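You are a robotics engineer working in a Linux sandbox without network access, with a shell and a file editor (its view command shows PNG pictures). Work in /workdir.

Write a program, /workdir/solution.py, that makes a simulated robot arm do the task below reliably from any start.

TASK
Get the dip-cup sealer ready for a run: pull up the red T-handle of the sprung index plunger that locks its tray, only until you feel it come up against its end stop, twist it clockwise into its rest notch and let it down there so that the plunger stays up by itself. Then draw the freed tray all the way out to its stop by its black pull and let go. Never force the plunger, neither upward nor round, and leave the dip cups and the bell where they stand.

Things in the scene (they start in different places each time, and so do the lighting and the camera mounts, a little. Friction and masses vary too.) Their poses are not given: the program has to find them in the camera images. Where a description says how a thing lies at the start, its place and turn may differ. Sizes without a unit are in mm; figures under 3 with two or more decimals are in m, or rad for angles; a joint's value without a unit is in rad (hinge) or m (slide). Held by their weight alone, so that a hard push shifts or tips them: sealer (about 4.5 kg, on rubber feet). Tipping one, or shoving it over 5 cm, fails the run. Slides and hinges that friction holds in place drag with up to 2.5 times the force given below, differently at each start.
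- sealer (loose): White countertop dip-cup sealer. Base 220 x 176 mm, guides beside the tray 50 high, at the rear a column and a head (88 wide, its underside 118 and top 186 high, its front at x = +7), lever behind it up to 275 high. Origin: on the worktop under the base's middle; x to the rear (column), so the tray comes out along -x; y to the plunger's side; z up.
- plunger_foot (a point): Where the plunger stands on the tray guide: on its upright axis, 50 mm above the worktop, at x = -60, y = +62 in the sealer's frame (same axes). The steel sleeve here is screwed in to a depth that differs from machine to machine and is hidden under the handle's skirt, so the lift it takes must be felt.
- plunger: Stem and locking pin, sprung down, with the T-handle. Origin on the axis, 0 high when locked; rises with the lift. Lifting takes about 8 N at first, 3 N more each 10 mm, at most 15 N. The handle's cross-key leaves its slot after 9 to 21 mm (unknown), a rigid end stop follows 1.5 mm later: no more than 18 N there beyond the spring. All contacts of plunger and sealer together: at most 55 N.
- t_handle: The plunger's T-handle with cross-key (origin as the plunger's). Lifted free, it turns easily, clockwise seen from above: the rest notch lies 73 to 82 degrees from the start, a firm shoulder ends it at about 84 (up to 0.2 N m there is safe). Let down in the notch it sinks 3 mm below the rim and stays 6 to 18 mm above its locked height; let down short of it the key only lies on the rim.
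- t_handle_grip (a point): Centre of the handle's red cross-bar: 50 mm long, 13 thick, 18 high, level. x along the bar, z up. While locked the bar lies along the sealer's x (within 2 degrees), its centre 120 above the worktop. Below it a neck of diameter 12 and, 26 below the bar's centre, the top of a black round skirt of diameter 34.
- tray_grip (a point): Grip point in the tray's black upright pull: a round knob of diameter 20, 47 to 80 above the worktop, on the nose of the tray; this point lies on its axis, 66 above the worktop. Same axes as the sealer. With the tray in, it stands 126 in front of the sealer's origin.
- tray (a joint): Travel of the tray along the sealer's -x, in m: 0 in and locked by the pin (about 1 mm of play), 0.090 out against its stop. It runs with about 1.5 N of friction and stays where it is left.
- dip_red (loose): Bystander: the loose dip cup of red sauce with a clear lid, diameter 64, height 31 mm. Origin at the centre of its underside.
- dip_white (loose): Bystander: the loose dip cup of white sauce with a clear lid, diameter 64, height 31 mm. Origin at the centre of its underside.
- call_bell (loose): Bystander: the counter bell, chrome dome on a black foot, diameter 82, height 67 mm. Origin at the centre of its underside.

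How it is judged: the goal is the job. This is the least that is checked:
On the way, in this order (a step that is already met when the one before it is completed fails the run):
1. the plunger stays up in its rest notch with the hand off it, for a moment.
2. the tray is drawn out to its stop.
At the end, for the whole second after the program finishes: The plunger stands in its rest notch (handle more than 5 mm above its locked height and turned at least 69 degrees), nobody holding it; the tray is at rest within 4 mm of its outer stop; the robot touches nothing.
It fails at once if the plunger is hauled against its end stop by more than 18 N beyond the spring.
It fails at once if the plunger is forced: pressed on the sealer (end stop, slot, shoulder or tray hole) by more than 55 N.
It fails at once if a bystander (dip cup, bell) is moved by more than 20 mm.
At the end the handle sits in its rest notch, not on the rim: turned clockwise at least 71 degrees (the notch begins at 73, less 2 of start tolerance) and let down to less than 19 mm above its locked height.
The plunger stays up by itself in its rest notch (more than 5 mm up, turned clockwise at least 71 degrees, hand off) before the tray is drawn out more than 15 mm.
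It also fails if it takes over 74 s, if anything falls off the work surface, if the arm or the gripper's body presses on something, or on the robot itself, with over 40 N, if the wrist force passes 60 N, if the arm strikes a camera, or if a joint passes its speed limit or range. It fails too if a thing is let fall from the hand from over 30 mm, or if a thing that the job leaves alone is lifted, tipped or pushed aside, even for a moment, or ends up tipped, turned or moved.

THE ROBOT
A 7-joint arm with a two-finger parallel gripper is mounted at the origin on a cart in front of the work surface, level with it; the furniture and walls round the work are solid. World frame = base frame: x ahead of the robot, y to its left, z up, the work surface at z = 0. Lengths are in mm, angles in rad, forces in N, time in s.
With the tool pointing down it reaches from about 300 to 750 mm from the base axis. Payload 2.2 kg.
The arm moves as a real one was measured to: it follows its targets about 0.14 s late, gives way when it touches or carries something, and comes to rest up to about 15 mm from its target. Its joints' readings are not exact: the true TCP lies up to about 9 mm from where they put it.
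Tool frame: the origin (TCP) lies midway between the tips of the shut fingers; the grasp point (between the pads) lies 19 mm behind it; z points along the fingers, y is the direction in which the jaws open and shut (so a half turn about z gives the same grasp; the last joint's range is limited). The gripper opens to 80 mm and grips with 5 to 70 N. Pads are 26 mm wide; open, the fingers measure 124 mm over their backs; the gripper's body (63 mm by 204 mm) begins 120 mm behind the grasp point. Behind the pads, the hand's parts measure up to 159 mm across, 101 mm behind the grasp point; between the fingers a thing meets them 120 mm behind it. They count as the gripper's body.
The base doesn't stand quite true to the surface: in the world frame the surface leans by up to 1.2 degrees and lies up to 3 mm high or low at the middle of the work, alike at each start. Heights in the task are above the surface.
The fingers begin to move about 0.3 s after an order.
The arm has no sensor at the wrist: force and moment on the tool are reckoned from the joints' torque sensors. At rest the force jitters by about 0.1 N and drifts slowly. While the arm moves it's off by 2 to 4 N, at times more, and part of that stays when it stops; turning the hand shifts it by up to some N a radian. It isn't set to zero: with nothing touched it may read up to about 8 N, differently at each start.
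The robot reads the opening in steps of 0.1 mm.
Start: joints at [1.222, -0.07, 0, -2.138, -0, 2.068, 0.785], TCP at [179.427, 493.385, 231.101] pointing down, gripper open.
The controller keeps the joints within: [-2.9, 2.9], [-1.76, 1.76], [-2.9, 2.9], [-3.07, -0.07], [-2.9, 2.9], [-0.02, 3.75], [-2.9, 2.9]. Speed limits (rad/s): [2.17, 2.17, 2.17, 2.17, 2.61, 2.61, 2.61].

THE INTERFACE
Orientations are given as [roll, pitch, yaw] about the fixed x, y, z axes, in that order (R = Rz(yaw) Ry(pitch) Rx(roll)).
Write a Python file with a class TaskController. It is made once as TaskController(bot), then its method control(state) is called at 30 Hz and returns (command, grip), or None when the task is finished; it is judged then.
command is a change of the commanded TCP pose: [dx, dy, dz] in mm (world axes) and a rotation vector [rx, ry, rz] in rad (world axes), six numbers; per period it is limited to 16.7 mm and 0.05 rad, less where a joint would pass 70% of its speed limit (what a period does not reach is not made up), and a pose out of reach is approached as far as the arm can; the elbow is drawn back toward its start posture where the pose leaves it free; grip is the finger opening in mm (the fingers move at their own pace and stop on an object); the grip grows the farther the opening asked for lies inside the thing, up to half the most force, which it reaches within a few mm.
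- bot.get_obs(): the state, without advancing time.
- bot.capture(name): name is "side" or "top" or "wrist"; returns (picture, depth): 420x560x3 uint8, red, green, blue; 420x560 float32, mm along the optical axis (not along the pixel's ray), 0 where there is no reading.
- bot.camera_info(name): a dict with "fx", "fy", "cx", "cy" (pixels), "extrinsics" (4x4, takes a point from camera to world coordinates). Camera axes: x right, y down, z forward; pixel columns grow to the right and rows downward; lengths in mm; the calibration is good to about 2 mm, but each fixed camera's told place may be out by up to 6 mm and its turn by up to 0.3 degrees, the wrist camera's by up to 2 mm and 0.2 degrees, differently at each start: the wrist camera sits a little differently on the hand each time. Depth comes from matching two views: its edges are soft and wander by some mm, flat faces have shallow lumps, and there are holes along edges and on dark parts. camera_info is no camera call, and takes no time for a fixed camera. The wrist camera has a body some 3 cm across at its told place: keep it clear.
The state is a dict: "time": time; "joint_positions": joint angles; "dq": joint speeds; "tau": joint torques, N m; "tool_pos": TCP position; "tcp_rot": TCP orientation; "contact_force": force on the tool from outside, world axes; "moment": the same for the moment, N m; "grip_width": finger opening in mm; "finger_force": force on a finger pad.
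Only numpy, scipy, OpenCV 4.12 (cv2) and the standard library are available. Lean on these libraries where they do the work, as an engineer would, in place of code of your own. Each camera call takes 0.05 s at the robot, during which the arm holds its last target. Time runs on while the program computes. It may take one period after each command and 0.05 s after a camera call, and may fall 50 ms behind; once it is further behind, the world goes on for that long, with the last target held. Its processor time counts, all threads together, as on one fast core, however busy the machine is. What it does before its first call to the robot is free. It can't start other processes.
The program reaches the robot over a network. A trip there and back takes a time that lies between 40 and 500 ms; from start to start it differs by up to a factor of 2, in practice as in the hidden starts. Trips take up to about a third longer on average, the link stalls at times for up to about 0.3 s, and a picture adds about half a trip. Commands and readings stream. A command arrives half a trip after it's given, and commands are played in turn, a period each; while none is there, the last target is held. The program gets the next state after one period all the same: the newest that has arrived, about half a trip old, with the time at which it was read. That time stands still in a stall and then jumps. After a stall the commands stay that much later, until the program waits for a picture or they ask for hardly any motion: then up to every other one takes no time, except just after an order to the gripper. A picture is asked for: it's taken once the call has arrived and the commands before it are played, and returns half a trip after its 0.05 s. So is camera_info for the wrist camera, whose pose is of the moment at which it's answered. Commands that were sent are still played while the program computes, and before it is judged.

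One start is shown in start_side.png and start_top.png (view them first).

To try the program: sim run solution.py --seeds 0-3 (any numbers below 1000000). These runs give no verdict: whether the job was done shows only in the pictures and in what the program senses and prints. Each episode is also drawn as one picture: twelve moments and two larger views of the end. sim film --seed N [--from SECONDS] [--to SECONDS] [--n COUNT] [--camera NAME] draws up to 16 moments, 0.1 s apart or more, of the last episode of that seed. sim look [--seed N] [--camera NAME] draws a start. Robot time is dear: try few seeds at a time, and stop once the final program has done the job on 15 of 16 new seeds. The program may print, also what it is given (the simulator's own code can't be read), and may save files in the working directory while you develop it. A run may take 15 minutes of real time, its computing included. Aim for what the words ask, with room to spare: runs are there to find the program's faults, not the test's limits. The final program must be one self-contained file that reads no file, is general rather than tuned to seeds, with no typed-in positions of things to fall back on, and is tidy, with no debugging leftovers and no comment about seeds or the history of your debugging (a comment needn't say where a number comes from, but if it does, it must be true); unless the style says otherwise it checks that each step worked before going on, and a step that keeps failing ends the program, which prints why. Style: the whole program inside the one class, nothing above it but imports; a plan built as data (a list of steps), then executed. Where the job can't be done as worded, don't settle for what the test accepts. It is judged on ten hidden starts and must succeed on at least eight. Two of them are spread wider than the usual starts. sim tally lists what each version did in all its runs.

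View /workdir/start_side.png

View /workdir/start_top.png

```bash
cd /workdir; ls -la; sim --help; sim run --help; sim look --help; sim film --help; nproc; python3 -c "import cv2,scipy,numpy;print(cv2.__version__,scipy.__version__,numpy.__version__)"; python3 -c "import matplotlib"
```

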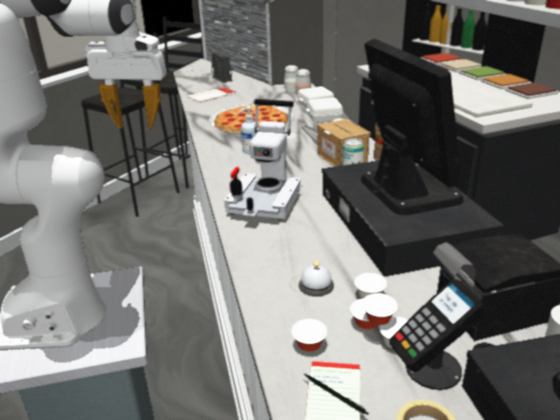

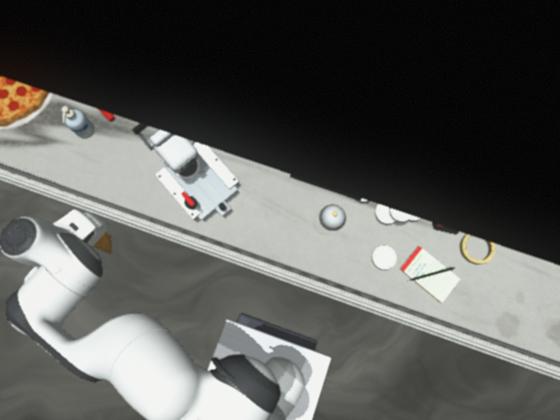

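```text
total 680
drwxr-xr-x  3 agent agent   4096 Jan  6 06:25 .
drwxr-xr-x 23 root  root    4096 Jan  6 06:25 ..
drwxr-xr-x  2 agent agent   4096 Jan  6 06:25 pics
-rw-r--r--  1 agent agent 343793 Jan  1  1970 start_side.png
-rw-r--r--  1 agent agent 338618 Jan  1  1970 start_top.png
usage: sim [-h] {run,look,film,tally} ...

positional arguments:
  {run,look,film,tally}

options:
  -h, --help            show this help message and exit
usage: sim run [-h] [--seeds SEEDS] [--film] program

positional arguments:
  program

options:
  -h, --help     show this help message and exit
  --seeds SEEDS
  --film
usage: sim look [-h] [--seed SEED] [--camera CAMERA]

options:
  -h, --help       show this help message and exit
  --seed SEED
  --camera CAMERA
usage: sim film [-h] [--seed SEED] [--from START] [--to STOP] [--n N]
                [--camera CAMERA]

options:
  -h, --help       show this help message and exit
  --seed SEED
  --from START
  --to STOP
  --n N
  --camera CAMERA
4
4.12.0 1.16.1 2.3.5
Traceback (most recent call last):
  File "<string>", line 1, in <module>
    import matplotlib
ModuleNotFoundError: No module named 'matplotlib'
```

```bash
cd /workdir; for s in 1 2 3 4 5 6; do sim look --seed $s --camera top; sim look --seed $s --camera side; done; sim look --seed 1 --camera wrist; ls pics
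```

```text
picture: /workdir/pics/look_1.png
picture: /workdir/pics/look_2.png
picture: /workdir/pics/look_3.png
picture: /workdir/pics/look_4.png
picture: /workdir/pics/look_5.png
picture: /workdir/pics/look_6.png
picture: /workdir/pics/look_7.png
picture: /workdir/pics/look_8.png
picture: /workdir/pics/look_9.png
picture: /workdir/pics/look_10.png
picture: /workdir/pics/look_11.png
picture: /workdir/pics/look_12.png
picture: /workdir/pics/look_13.png
look_1.png
look_10.png
look_11.png
look_12.png
look_13.png
look_2.png
look_3.png
look_4.png
look_5.png
look_6.png
look_7.png
look_8.png
look_9.png
```

```bash
cd /workdir; python3 -c "
import cv2,numpy as np
I=[cv2.imread(f'pics/look_{i}.png') for i in range(1,14)]
print(I[0].shape)
cv2.imwrite('m1.png',np.vstack([np.hstack(I[0:6:2]),np.hstack(I[6:12:2])]))
cv2.imwrite('m2.png',np.vstack([np.hstack(I[1:6:2]),np.hstack(I[7:12:2])]))"
```

View /workdir/m1.png

View /workdir/m2.png

View /workdir/pics/look_13.png

```text
(420, 560, 3)
```

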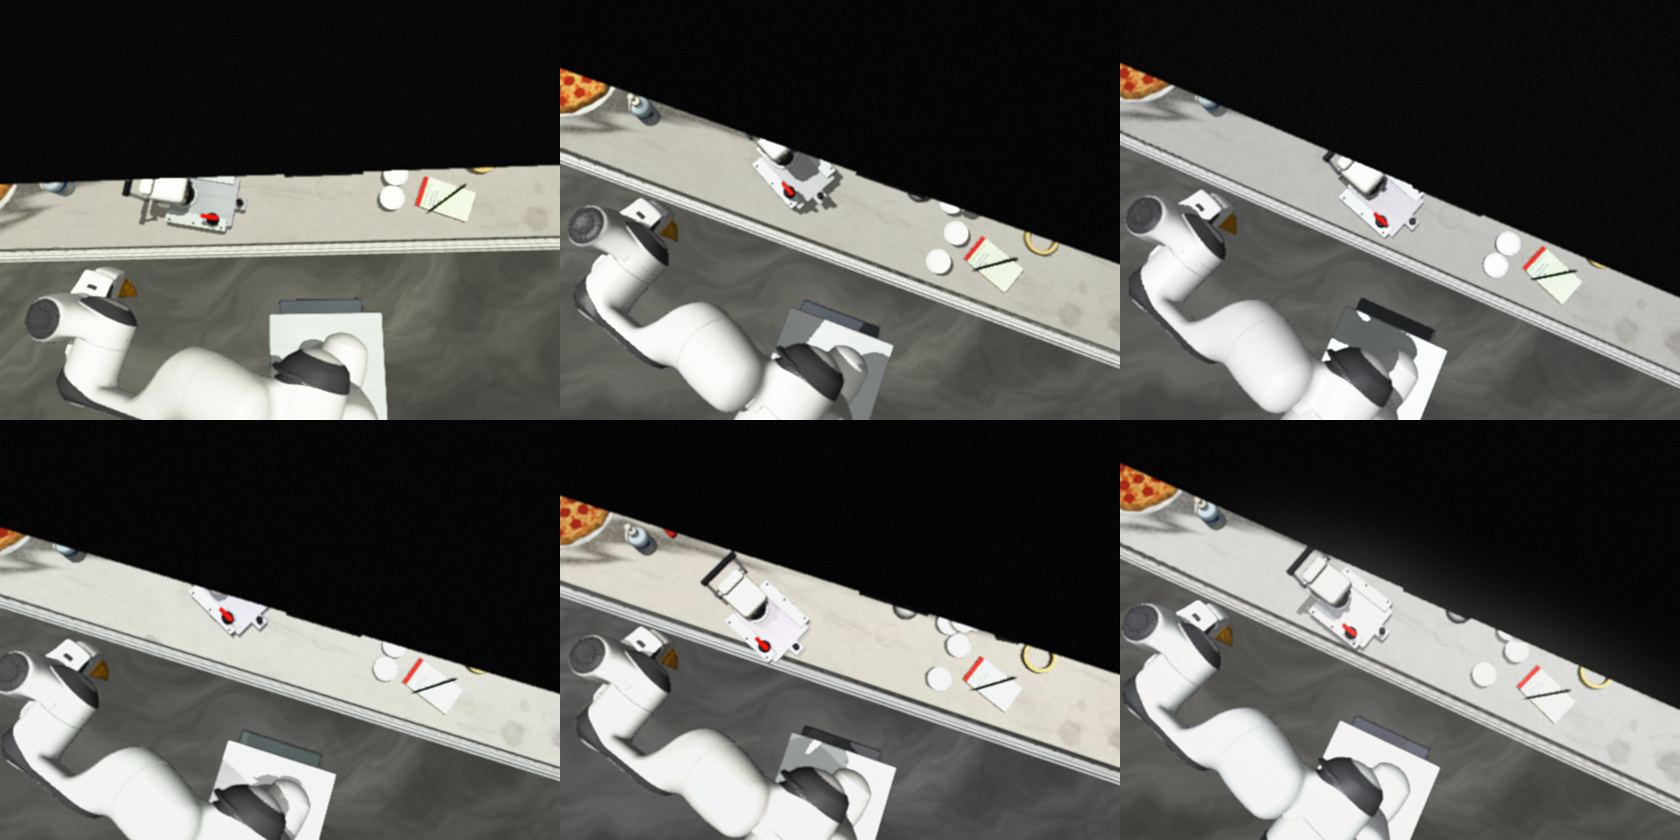

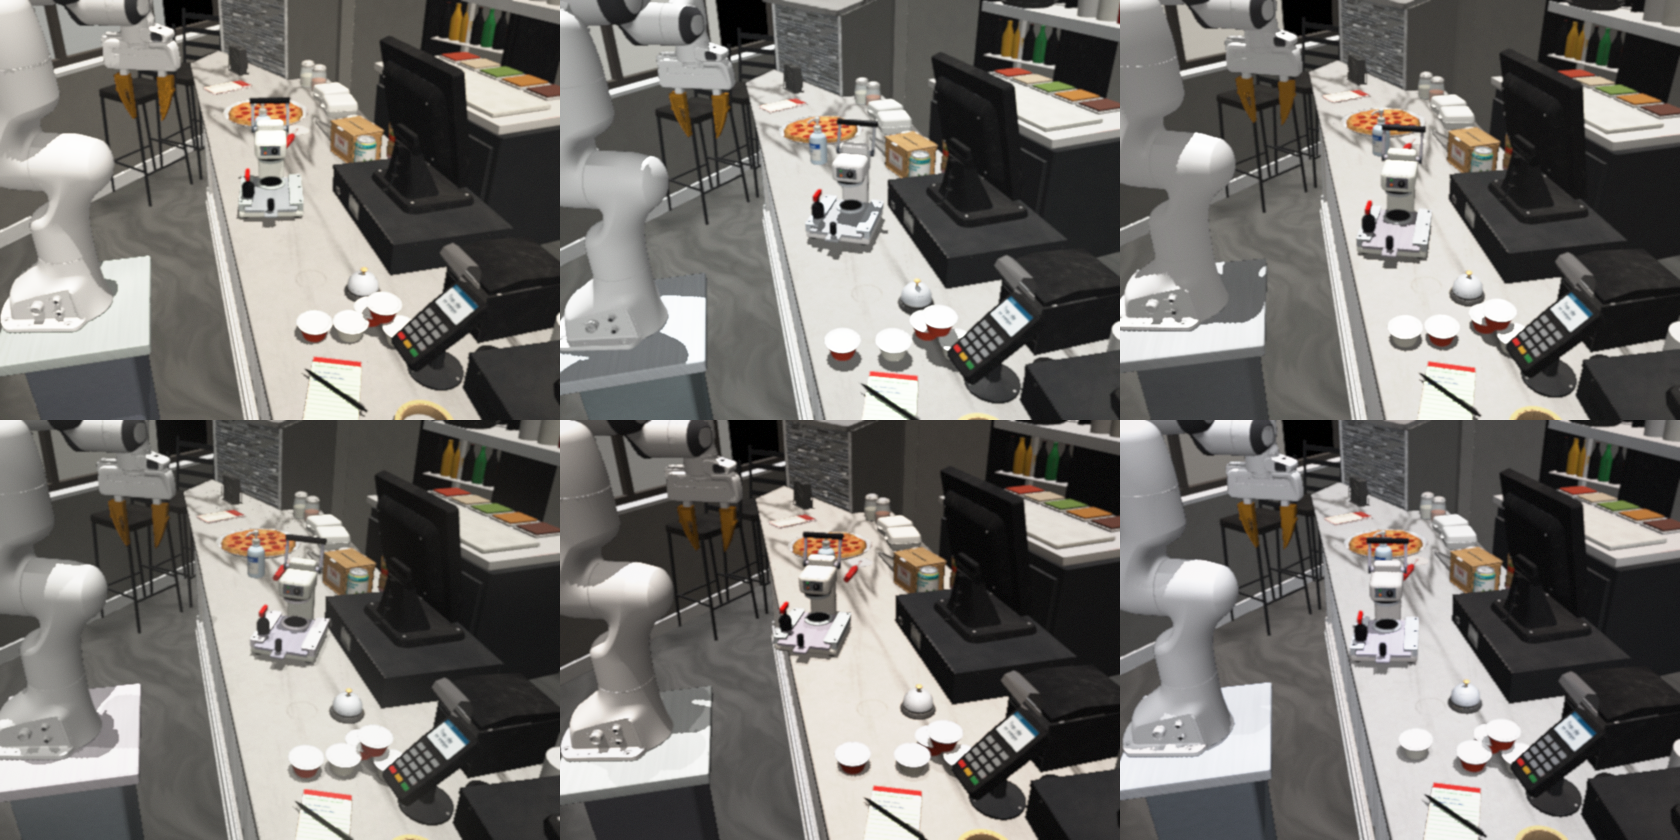

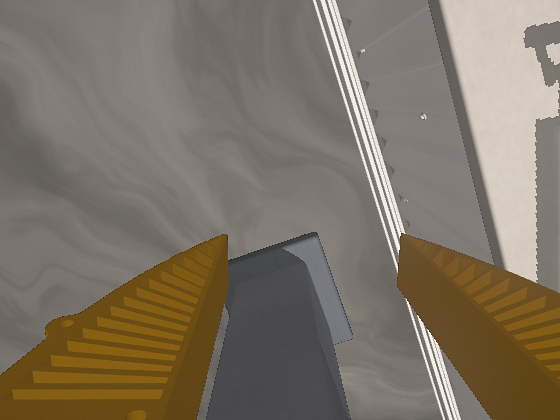

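```bash
cd /workdir; mkdir -p dev data; cat > dev/dump.py <<'E'
import numpy as np, pickle, time
class TaskController:
    def __init__(s,bot): s.bot=bot
    def control(s,st):
        d={'st':st}
        for n in ('side','top','wrist'):
            t=s.bot.get_obs()['time']
            d[n]=s.bot.capture(n)+(s.bot.camera_info(n),)
            print(n,t,s.bot.get_obs()['time'],d[n][2])
        print(st)
        pickle.dump(d,open('/workdir/data/d_%d.pkl'%(time.time()*10),'wb'))
        return None
E
sim run dev/dump.py --seeds 1-4; ls data
```

```text
seed 1: ran (2.34 s)
  peaks (forces smoothed over 0.04 s; joint_speed as a share of its limit): {'wrist_N': 0.03, 'joint_speed': 0.0}
  printed:
    side 0.0 0.2167 {'fx': 544.1786882690227, 'fy': 544.1786882690227, 'cx': 283.75047611265916, 'cy': 218.44891403147759, 'extrinsics': array([[ 9.78558908e-01, -1.06094620e-01,  1.76540067e-01,
             2.49848071e+02],
           [-2.05959865e-01, -4.96837447e-01,  8.43049871e-01,
            -1.00214509e+03],
           [-1.73134003e-03, -8.61334130e-01, -5.08035943e-01,
             7.54898011e+02],
           [ 0.00000000e+00,  0.00000000e+00,  0.00000000e+00,
             1.00000000e+00]])}
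    top 0.2167 0.5083 {'fx': 490.0125264037251, 'fy': 490.0125264037251, 'cx': 275.291117360438, 'cy': 197.38613802101472, 'extrinsics': array([[-1.85718364e-02, -9.82829275e-01,  1.83580238e-01,
             2.16362239e+02],
           [-9.97177432e-01,  3.15673874e-02,  6.81224541e-02,
             4.23238410e+01],
           [-7.27478906e-02, -1.81796911e-01, -9.80641437e-01,
             1.43783114e+03],
           [ 0.00000000e+00,  0.00000000e+00,  0.00000000e+00,
             1.00000000e+00]])}
    wrist 0.5083 0.9667 {'fx': 416.0557782907292, 'fy': 416.0557782907292, 'cx': 271.4103491676384, 'cy': 207.47157727756814, 'extrinsics': array([[ 9.39353795e-01, -3.33619936e-01, -7.94492639e-02,
             1.84804414e+02],
           [-3.42949628e-01, -9.13797366e-01, -2.17623362e-01,
             5.64987779e+02],
           [ 2.96381650e-06,  2.31672426e-01, -9.72793856e-01,
             4.16027641e+02],
           [ 0.00000000e+00,  0.00000000e+00,  0.00000000e+00,
             1.00000000e+00]])}
    {'time': 0.0, 'joint_positions': array([ 1.22200098e+00, -6.93870179e-02, -9.97307775e-04, -2.13749088e+00,
            1.79398960e-06,  2.06791244e+00,  7.84997547e-01]), 'dq': array([-2.26016627e-03, -1.71187048e-05,  2.87793028e-03,  2.54988340e-03,
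            1.50899756e-03,  2.00564358e-03,  1.27066045e-03]), 'tau': array([  0.64294871, -27.90991746,   0.70341215,  23.52015918,
             0.57523297,   2.80389412,  -0.10245046]), 'tool_pos': array([179.97143176, 493.37695974, 230.95797362]), 'tcp_rot': array([-3.14152193e+00,  1.91456238e-04,  1.22100768e+00]), 'contact_force': array([-0.41927989, -2.4168539 , -0.43673879]), 'moment': array([-0.08970669,  0.02491869, -0.08890978]), 'finger_force': 0.0, 'grip_width': 80.497}
seed 2: ran (2.23 s)
  peaks (forces smoothed over 0.04 s; joint_speed as a share of its limit): {'wrist_N': 0.03, 'joint_speed': 0.0}
  printed:
    side 0.0 0.2 {'fx': 544.1786882690227, 'fy': 544.1786882690227, 'cx': 283.75047611265916, 'cy': 218.44891403147759, 'extrinsics': array([[ 9.77433601e-01, -1.06336172e-01,  1.82527188e-01,
             2.54963508e+02],
           [-2.11121506e-01, -4.62453972e-01,  8.61141123e-01,
            -1.00721273e+03],
           [-7.16002763e-03, -8.80243683e-01, -4.74467904e-01,
             7.50038543e+02],
           [ 0.00000000e+00,  0.00000000e+00,  0.00000000e+00,
             1.00000000e+00]])}
    top 0.2 0.4583 {'fx': 490.0125264037251, 'fy': 490.0125264037251, 'cx': 275.291117360438, 'cy': 197.38613802101472, 'extrinsics': array([[ 3.42127083e-01, -9.17711317e-01,  2.01878670e-01,
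             2.02419599e+02],
           [-9.39651871e-01, -3.33714368e-01,  7.54260064e-02,
             3.48877029e+01],
           [-1.84948698e-03, -2.15500949e-01, -9.76501879e-01,
             1.46662008e+03],
           [ 0.00000000e+00,  0.00000000e+00,  0.00000000e+00,
             1.00000000e+00]])}
    wrist 0.4583 0.8667 {'fx': 416.0557782907292, 'fy': 416.0557782907292, 'cx': 271.4103491676384, 'cy': 207.47157727756814, 'extrinsics': array([[ 9.39353781e-01, -3.33619962e-01, -7.94493215e-02,
             1.84803119e+02],
           [-3.42949666e-01, -9.13797365e-01, -2.17623305e-01,
             5.64989956e+02],
           [ 2.89792398e-06,  2.31672393e-01, -9.72793864e-01,
             4.16025399e+02],
           [ 0.00000000e+00,  0.00000000e+00,  0.00000000e+00,
             1.00000000e+00]])}
    {'time': 0.0, 'joint_positions': array([ 1.22200895e+00, -6.93868153e-02, -9.93499597e-04, -2.13748554e+00,
           -4.64796744e-06,  2.06791719e+00,  7.85001493e-01]), 'dq': array([ 0.00158133,  0.0010205 ,  0.00162856, -0.00159586,  0.00118796,
            0.00067868,  0.00046676]), 'tau': array([  0.18453407, -28.78018912,   0.20547466,  23.39787308,
             0.46289721,   2.52192805,  -0.03132965]), 'tool_pos': array([179.96833375, 493.38205213, 230.96076766]), 'tcp_rot': array([-3.14152786e+00,  1.81566831e-04,  1.22101858e+00]), 'contact_force': array([-0.13715595,  0.28396227, -1.71189609]), 'moment': array([0.04563308, 0.11789062, 0.01282258]), 'finger_force': 0.0, 'grip_width': 80.497}
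seed 3: ran (2.52 s)
  peaks (forces smoothed over 0.04 s; joint_speed as a share of its limit): {'wrist_N': 0.03, 'joint_speed': 0.0}
  printed:
    side 0.0 0.25 {'fx': 544.1786882690227, 'fy': 544.1786882690227, 'cx': 283.75047611265916, 'cy': 218.44891403147759, 'extrinsics': array([[ 9.78083469e-01, -7.17996758e-02,  1.95441895e-01,
             2.31941317e+02],
           [-2.05428828e-01, -4.85763790e-01,  8.49607284e-01,
            -1.00967984e+03],
           [ 3.39370681e-02, -8.71136239e-01, -4.89867256e-01,
             7.46571162e+02],
           [ 0.00000000e+00,  0.00000000e+00,  0.00000000e+00,
             1.00000000e+00]])}
    top 0.25 0.5917 {'fx': 490.0125264037251, 'fy': 490.0125264037251, 'cx': 275.291117360438, 'cy': 197.38613802101472, 'extrinsics': array([[ 3.98016254e-01, -8.97529165e-01,  1.89801106e-01,
             2.17707313e+02],
           [-9.17360370e-01, -3.90692613e-01,  7.62183278e-02,
             3.44461663e+01],
           [ 5.74571792e-03, -2.04452146e-01, -9.78859697e-01,
             1.46165196e+03],
           [ 0.00000000e+00,  0.00000000e+00,  0.00000000e+00,
             1.00000000e+00]])}
    wrist 0.5917 1.125 {'fx': 416.0557782907292, 'fy': 416.0557782907292, 'cx': 271.4103491676384, 'cy': 207.47157727756814, 'extrinsics': array([[ 9.39353710e-01, -3.33620151e-01, -7.94493693e-02,
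             1.84804476e+02],
           [-3.42949861e-01, -9.13797241e-01, -2.17623518e-01,
             5.64988414e+02],
           [ 2.97634134e-06,  2.31672609e-01, -9.72793813e-01,
             4.16028185e+02],
           [ 0.00000000e+00,  0.00000000e+00,  0.00000000e+00,
             1.00000000e+00]])}
    {'time': 0.0, 'joint_positions': array([ 1.22200321e+00, -6.93878806e-02, -9.99413504e-04, -2.13748621e+00,
            9.76309060e-06,  2.06790932e+00,  7.85003360e-01]), 'dq': array([ 2.23835403e-04,  1.53376669e-03, -4.43171157e-04, -9.90352904e-04,
           -7.19958842e-05, -1.55074581e-03,  1.27622369e-04]), 'tau': array([ 6.41673426e-01, -2.67755473e+01,  6.38596031e-01,  2.12782314e+01,
            6.39938824e-01,  1.95451349e+00, -1.55838452e-02]), 'tool_pos': array([179.96998763, 493.37864522, 230.96032234]), 'tcp_rot': array([-3.14151478e+00,  1.89045532e-04,  1.22099819e+00]), 'contact_force': array([0.91657483, 0.9668243 , 1.98121716]), 'moment': array([ 0.12867122, -0.10417077, -0.01601622]), 'finger_force': 0.0, 'grip_width': 80.497}
seed 4: ran (2.26 s)
  peaks (forces smoothed over 0.04 s; joint_speed as a share of its limit): {'wrist_N': 0.03, 'joint_speed': 0.0}
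  printed:
    side 0.0 0.2 {'fx': 544.1786882690227, 'fy': 544.1786882690227, 'cx': 283.75047611265916, 'cy': 218.44891403147759, 'extrinsics': array([[ 9.77381905e-01, -7.97636442e-02,  1.95863149e-01,
             2.38861334e+02],
           [-2.09755546e-01, -4.83722505e-01,  8.49714745e-01,
            -1.00087310e+03],
           [ 2.69670683e-02, -8.71579198e-01, -4.89512491e-01,
             7.55374445e+02],
           [ 0.00000000e+00,  0.00000000e+00,  0.00000000e+00,
             1.00000000e+00]])}
    top 0.2 0.4667 {'fx': 490.0125264037251, 'fy': 490.0125264037251, 'cx': 275.291117360438, 'cy': 197.38613802101472, 'extrinsics': array([[ 2.89209677e-01, -9.34322622e-01,  2.08324268e-01,
             2.18577553e+02],
           [-9.57263525e-01, -2.81805619e-01,  6.50548784e-02,
             4.05201645e+01],
           [-2.07529517e-03, -2.18235724e-01, -9.75893879e-01,
             1.43445079e+03],
           [ 0.00000000e+00,  0.00000000e+00,  0.00000000e+00,
             1.00000000e+00]])}
    wrist 0.4667 0.8833 {'fx': 416.0557782907292, 'fy': 416.0557782907292, 'cx': 271.4103491676384, 'cy': 207.47157727756814, 'extrinsics': array([[ 9.39353815e-01, -3.33619872e-01, -7.94493034e-02,
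             1.84804635e+02],
           [-3.42949575e-01, -9.13797414e-01, -2.17623243e-01,
             5.64987015e+02],
           [ 2.87033088e-06,  2.31672328e-01, -9.72793880e-01,
             4.16027650e+02],
           [ 0.00000000e+00,  0.00000000e+00,  0.00000000e+00,
             1.00000000e+00]])}
    {'time': 0.0, 'joint_positions': array([ 1.22200237e+00, -6.93867686e-02, -9.95171600e-04, -2.13748147e+00,
            3.02911739e-06,  2.06790892e+00,  7.84990511e-01]), 'dq': array([-0.00079175, -0.00106074, -0.00112388,  0.00091342,  0.00092543,
           -0.00048933,  0.00012088]), 'tau': array([ -0.92103832, -28.24414959,  -0.90043003,  23.70745547,
            -0.07080253,   3.04606454,  -0.26185466]), 'tool_pos': array([179.97041576, 493.3803718 , 230.96190956]), 'tcp_rot': array([-3.14152099e+00,  1.85811958e-04,  1.22101765e+00]), 'contact_force': array([-3.38178026, -1.16570211, -0.51546531]), 'moment': array([-0.1392749 ,  0.51503412, -0.19779354]), 'finger_force': 0.0, 'grip_width': 80.497}
4 run
d_17992168432.pkl
d_17992168443.pkl
d_17992168445.pkl
d_17992168448.pkl
```

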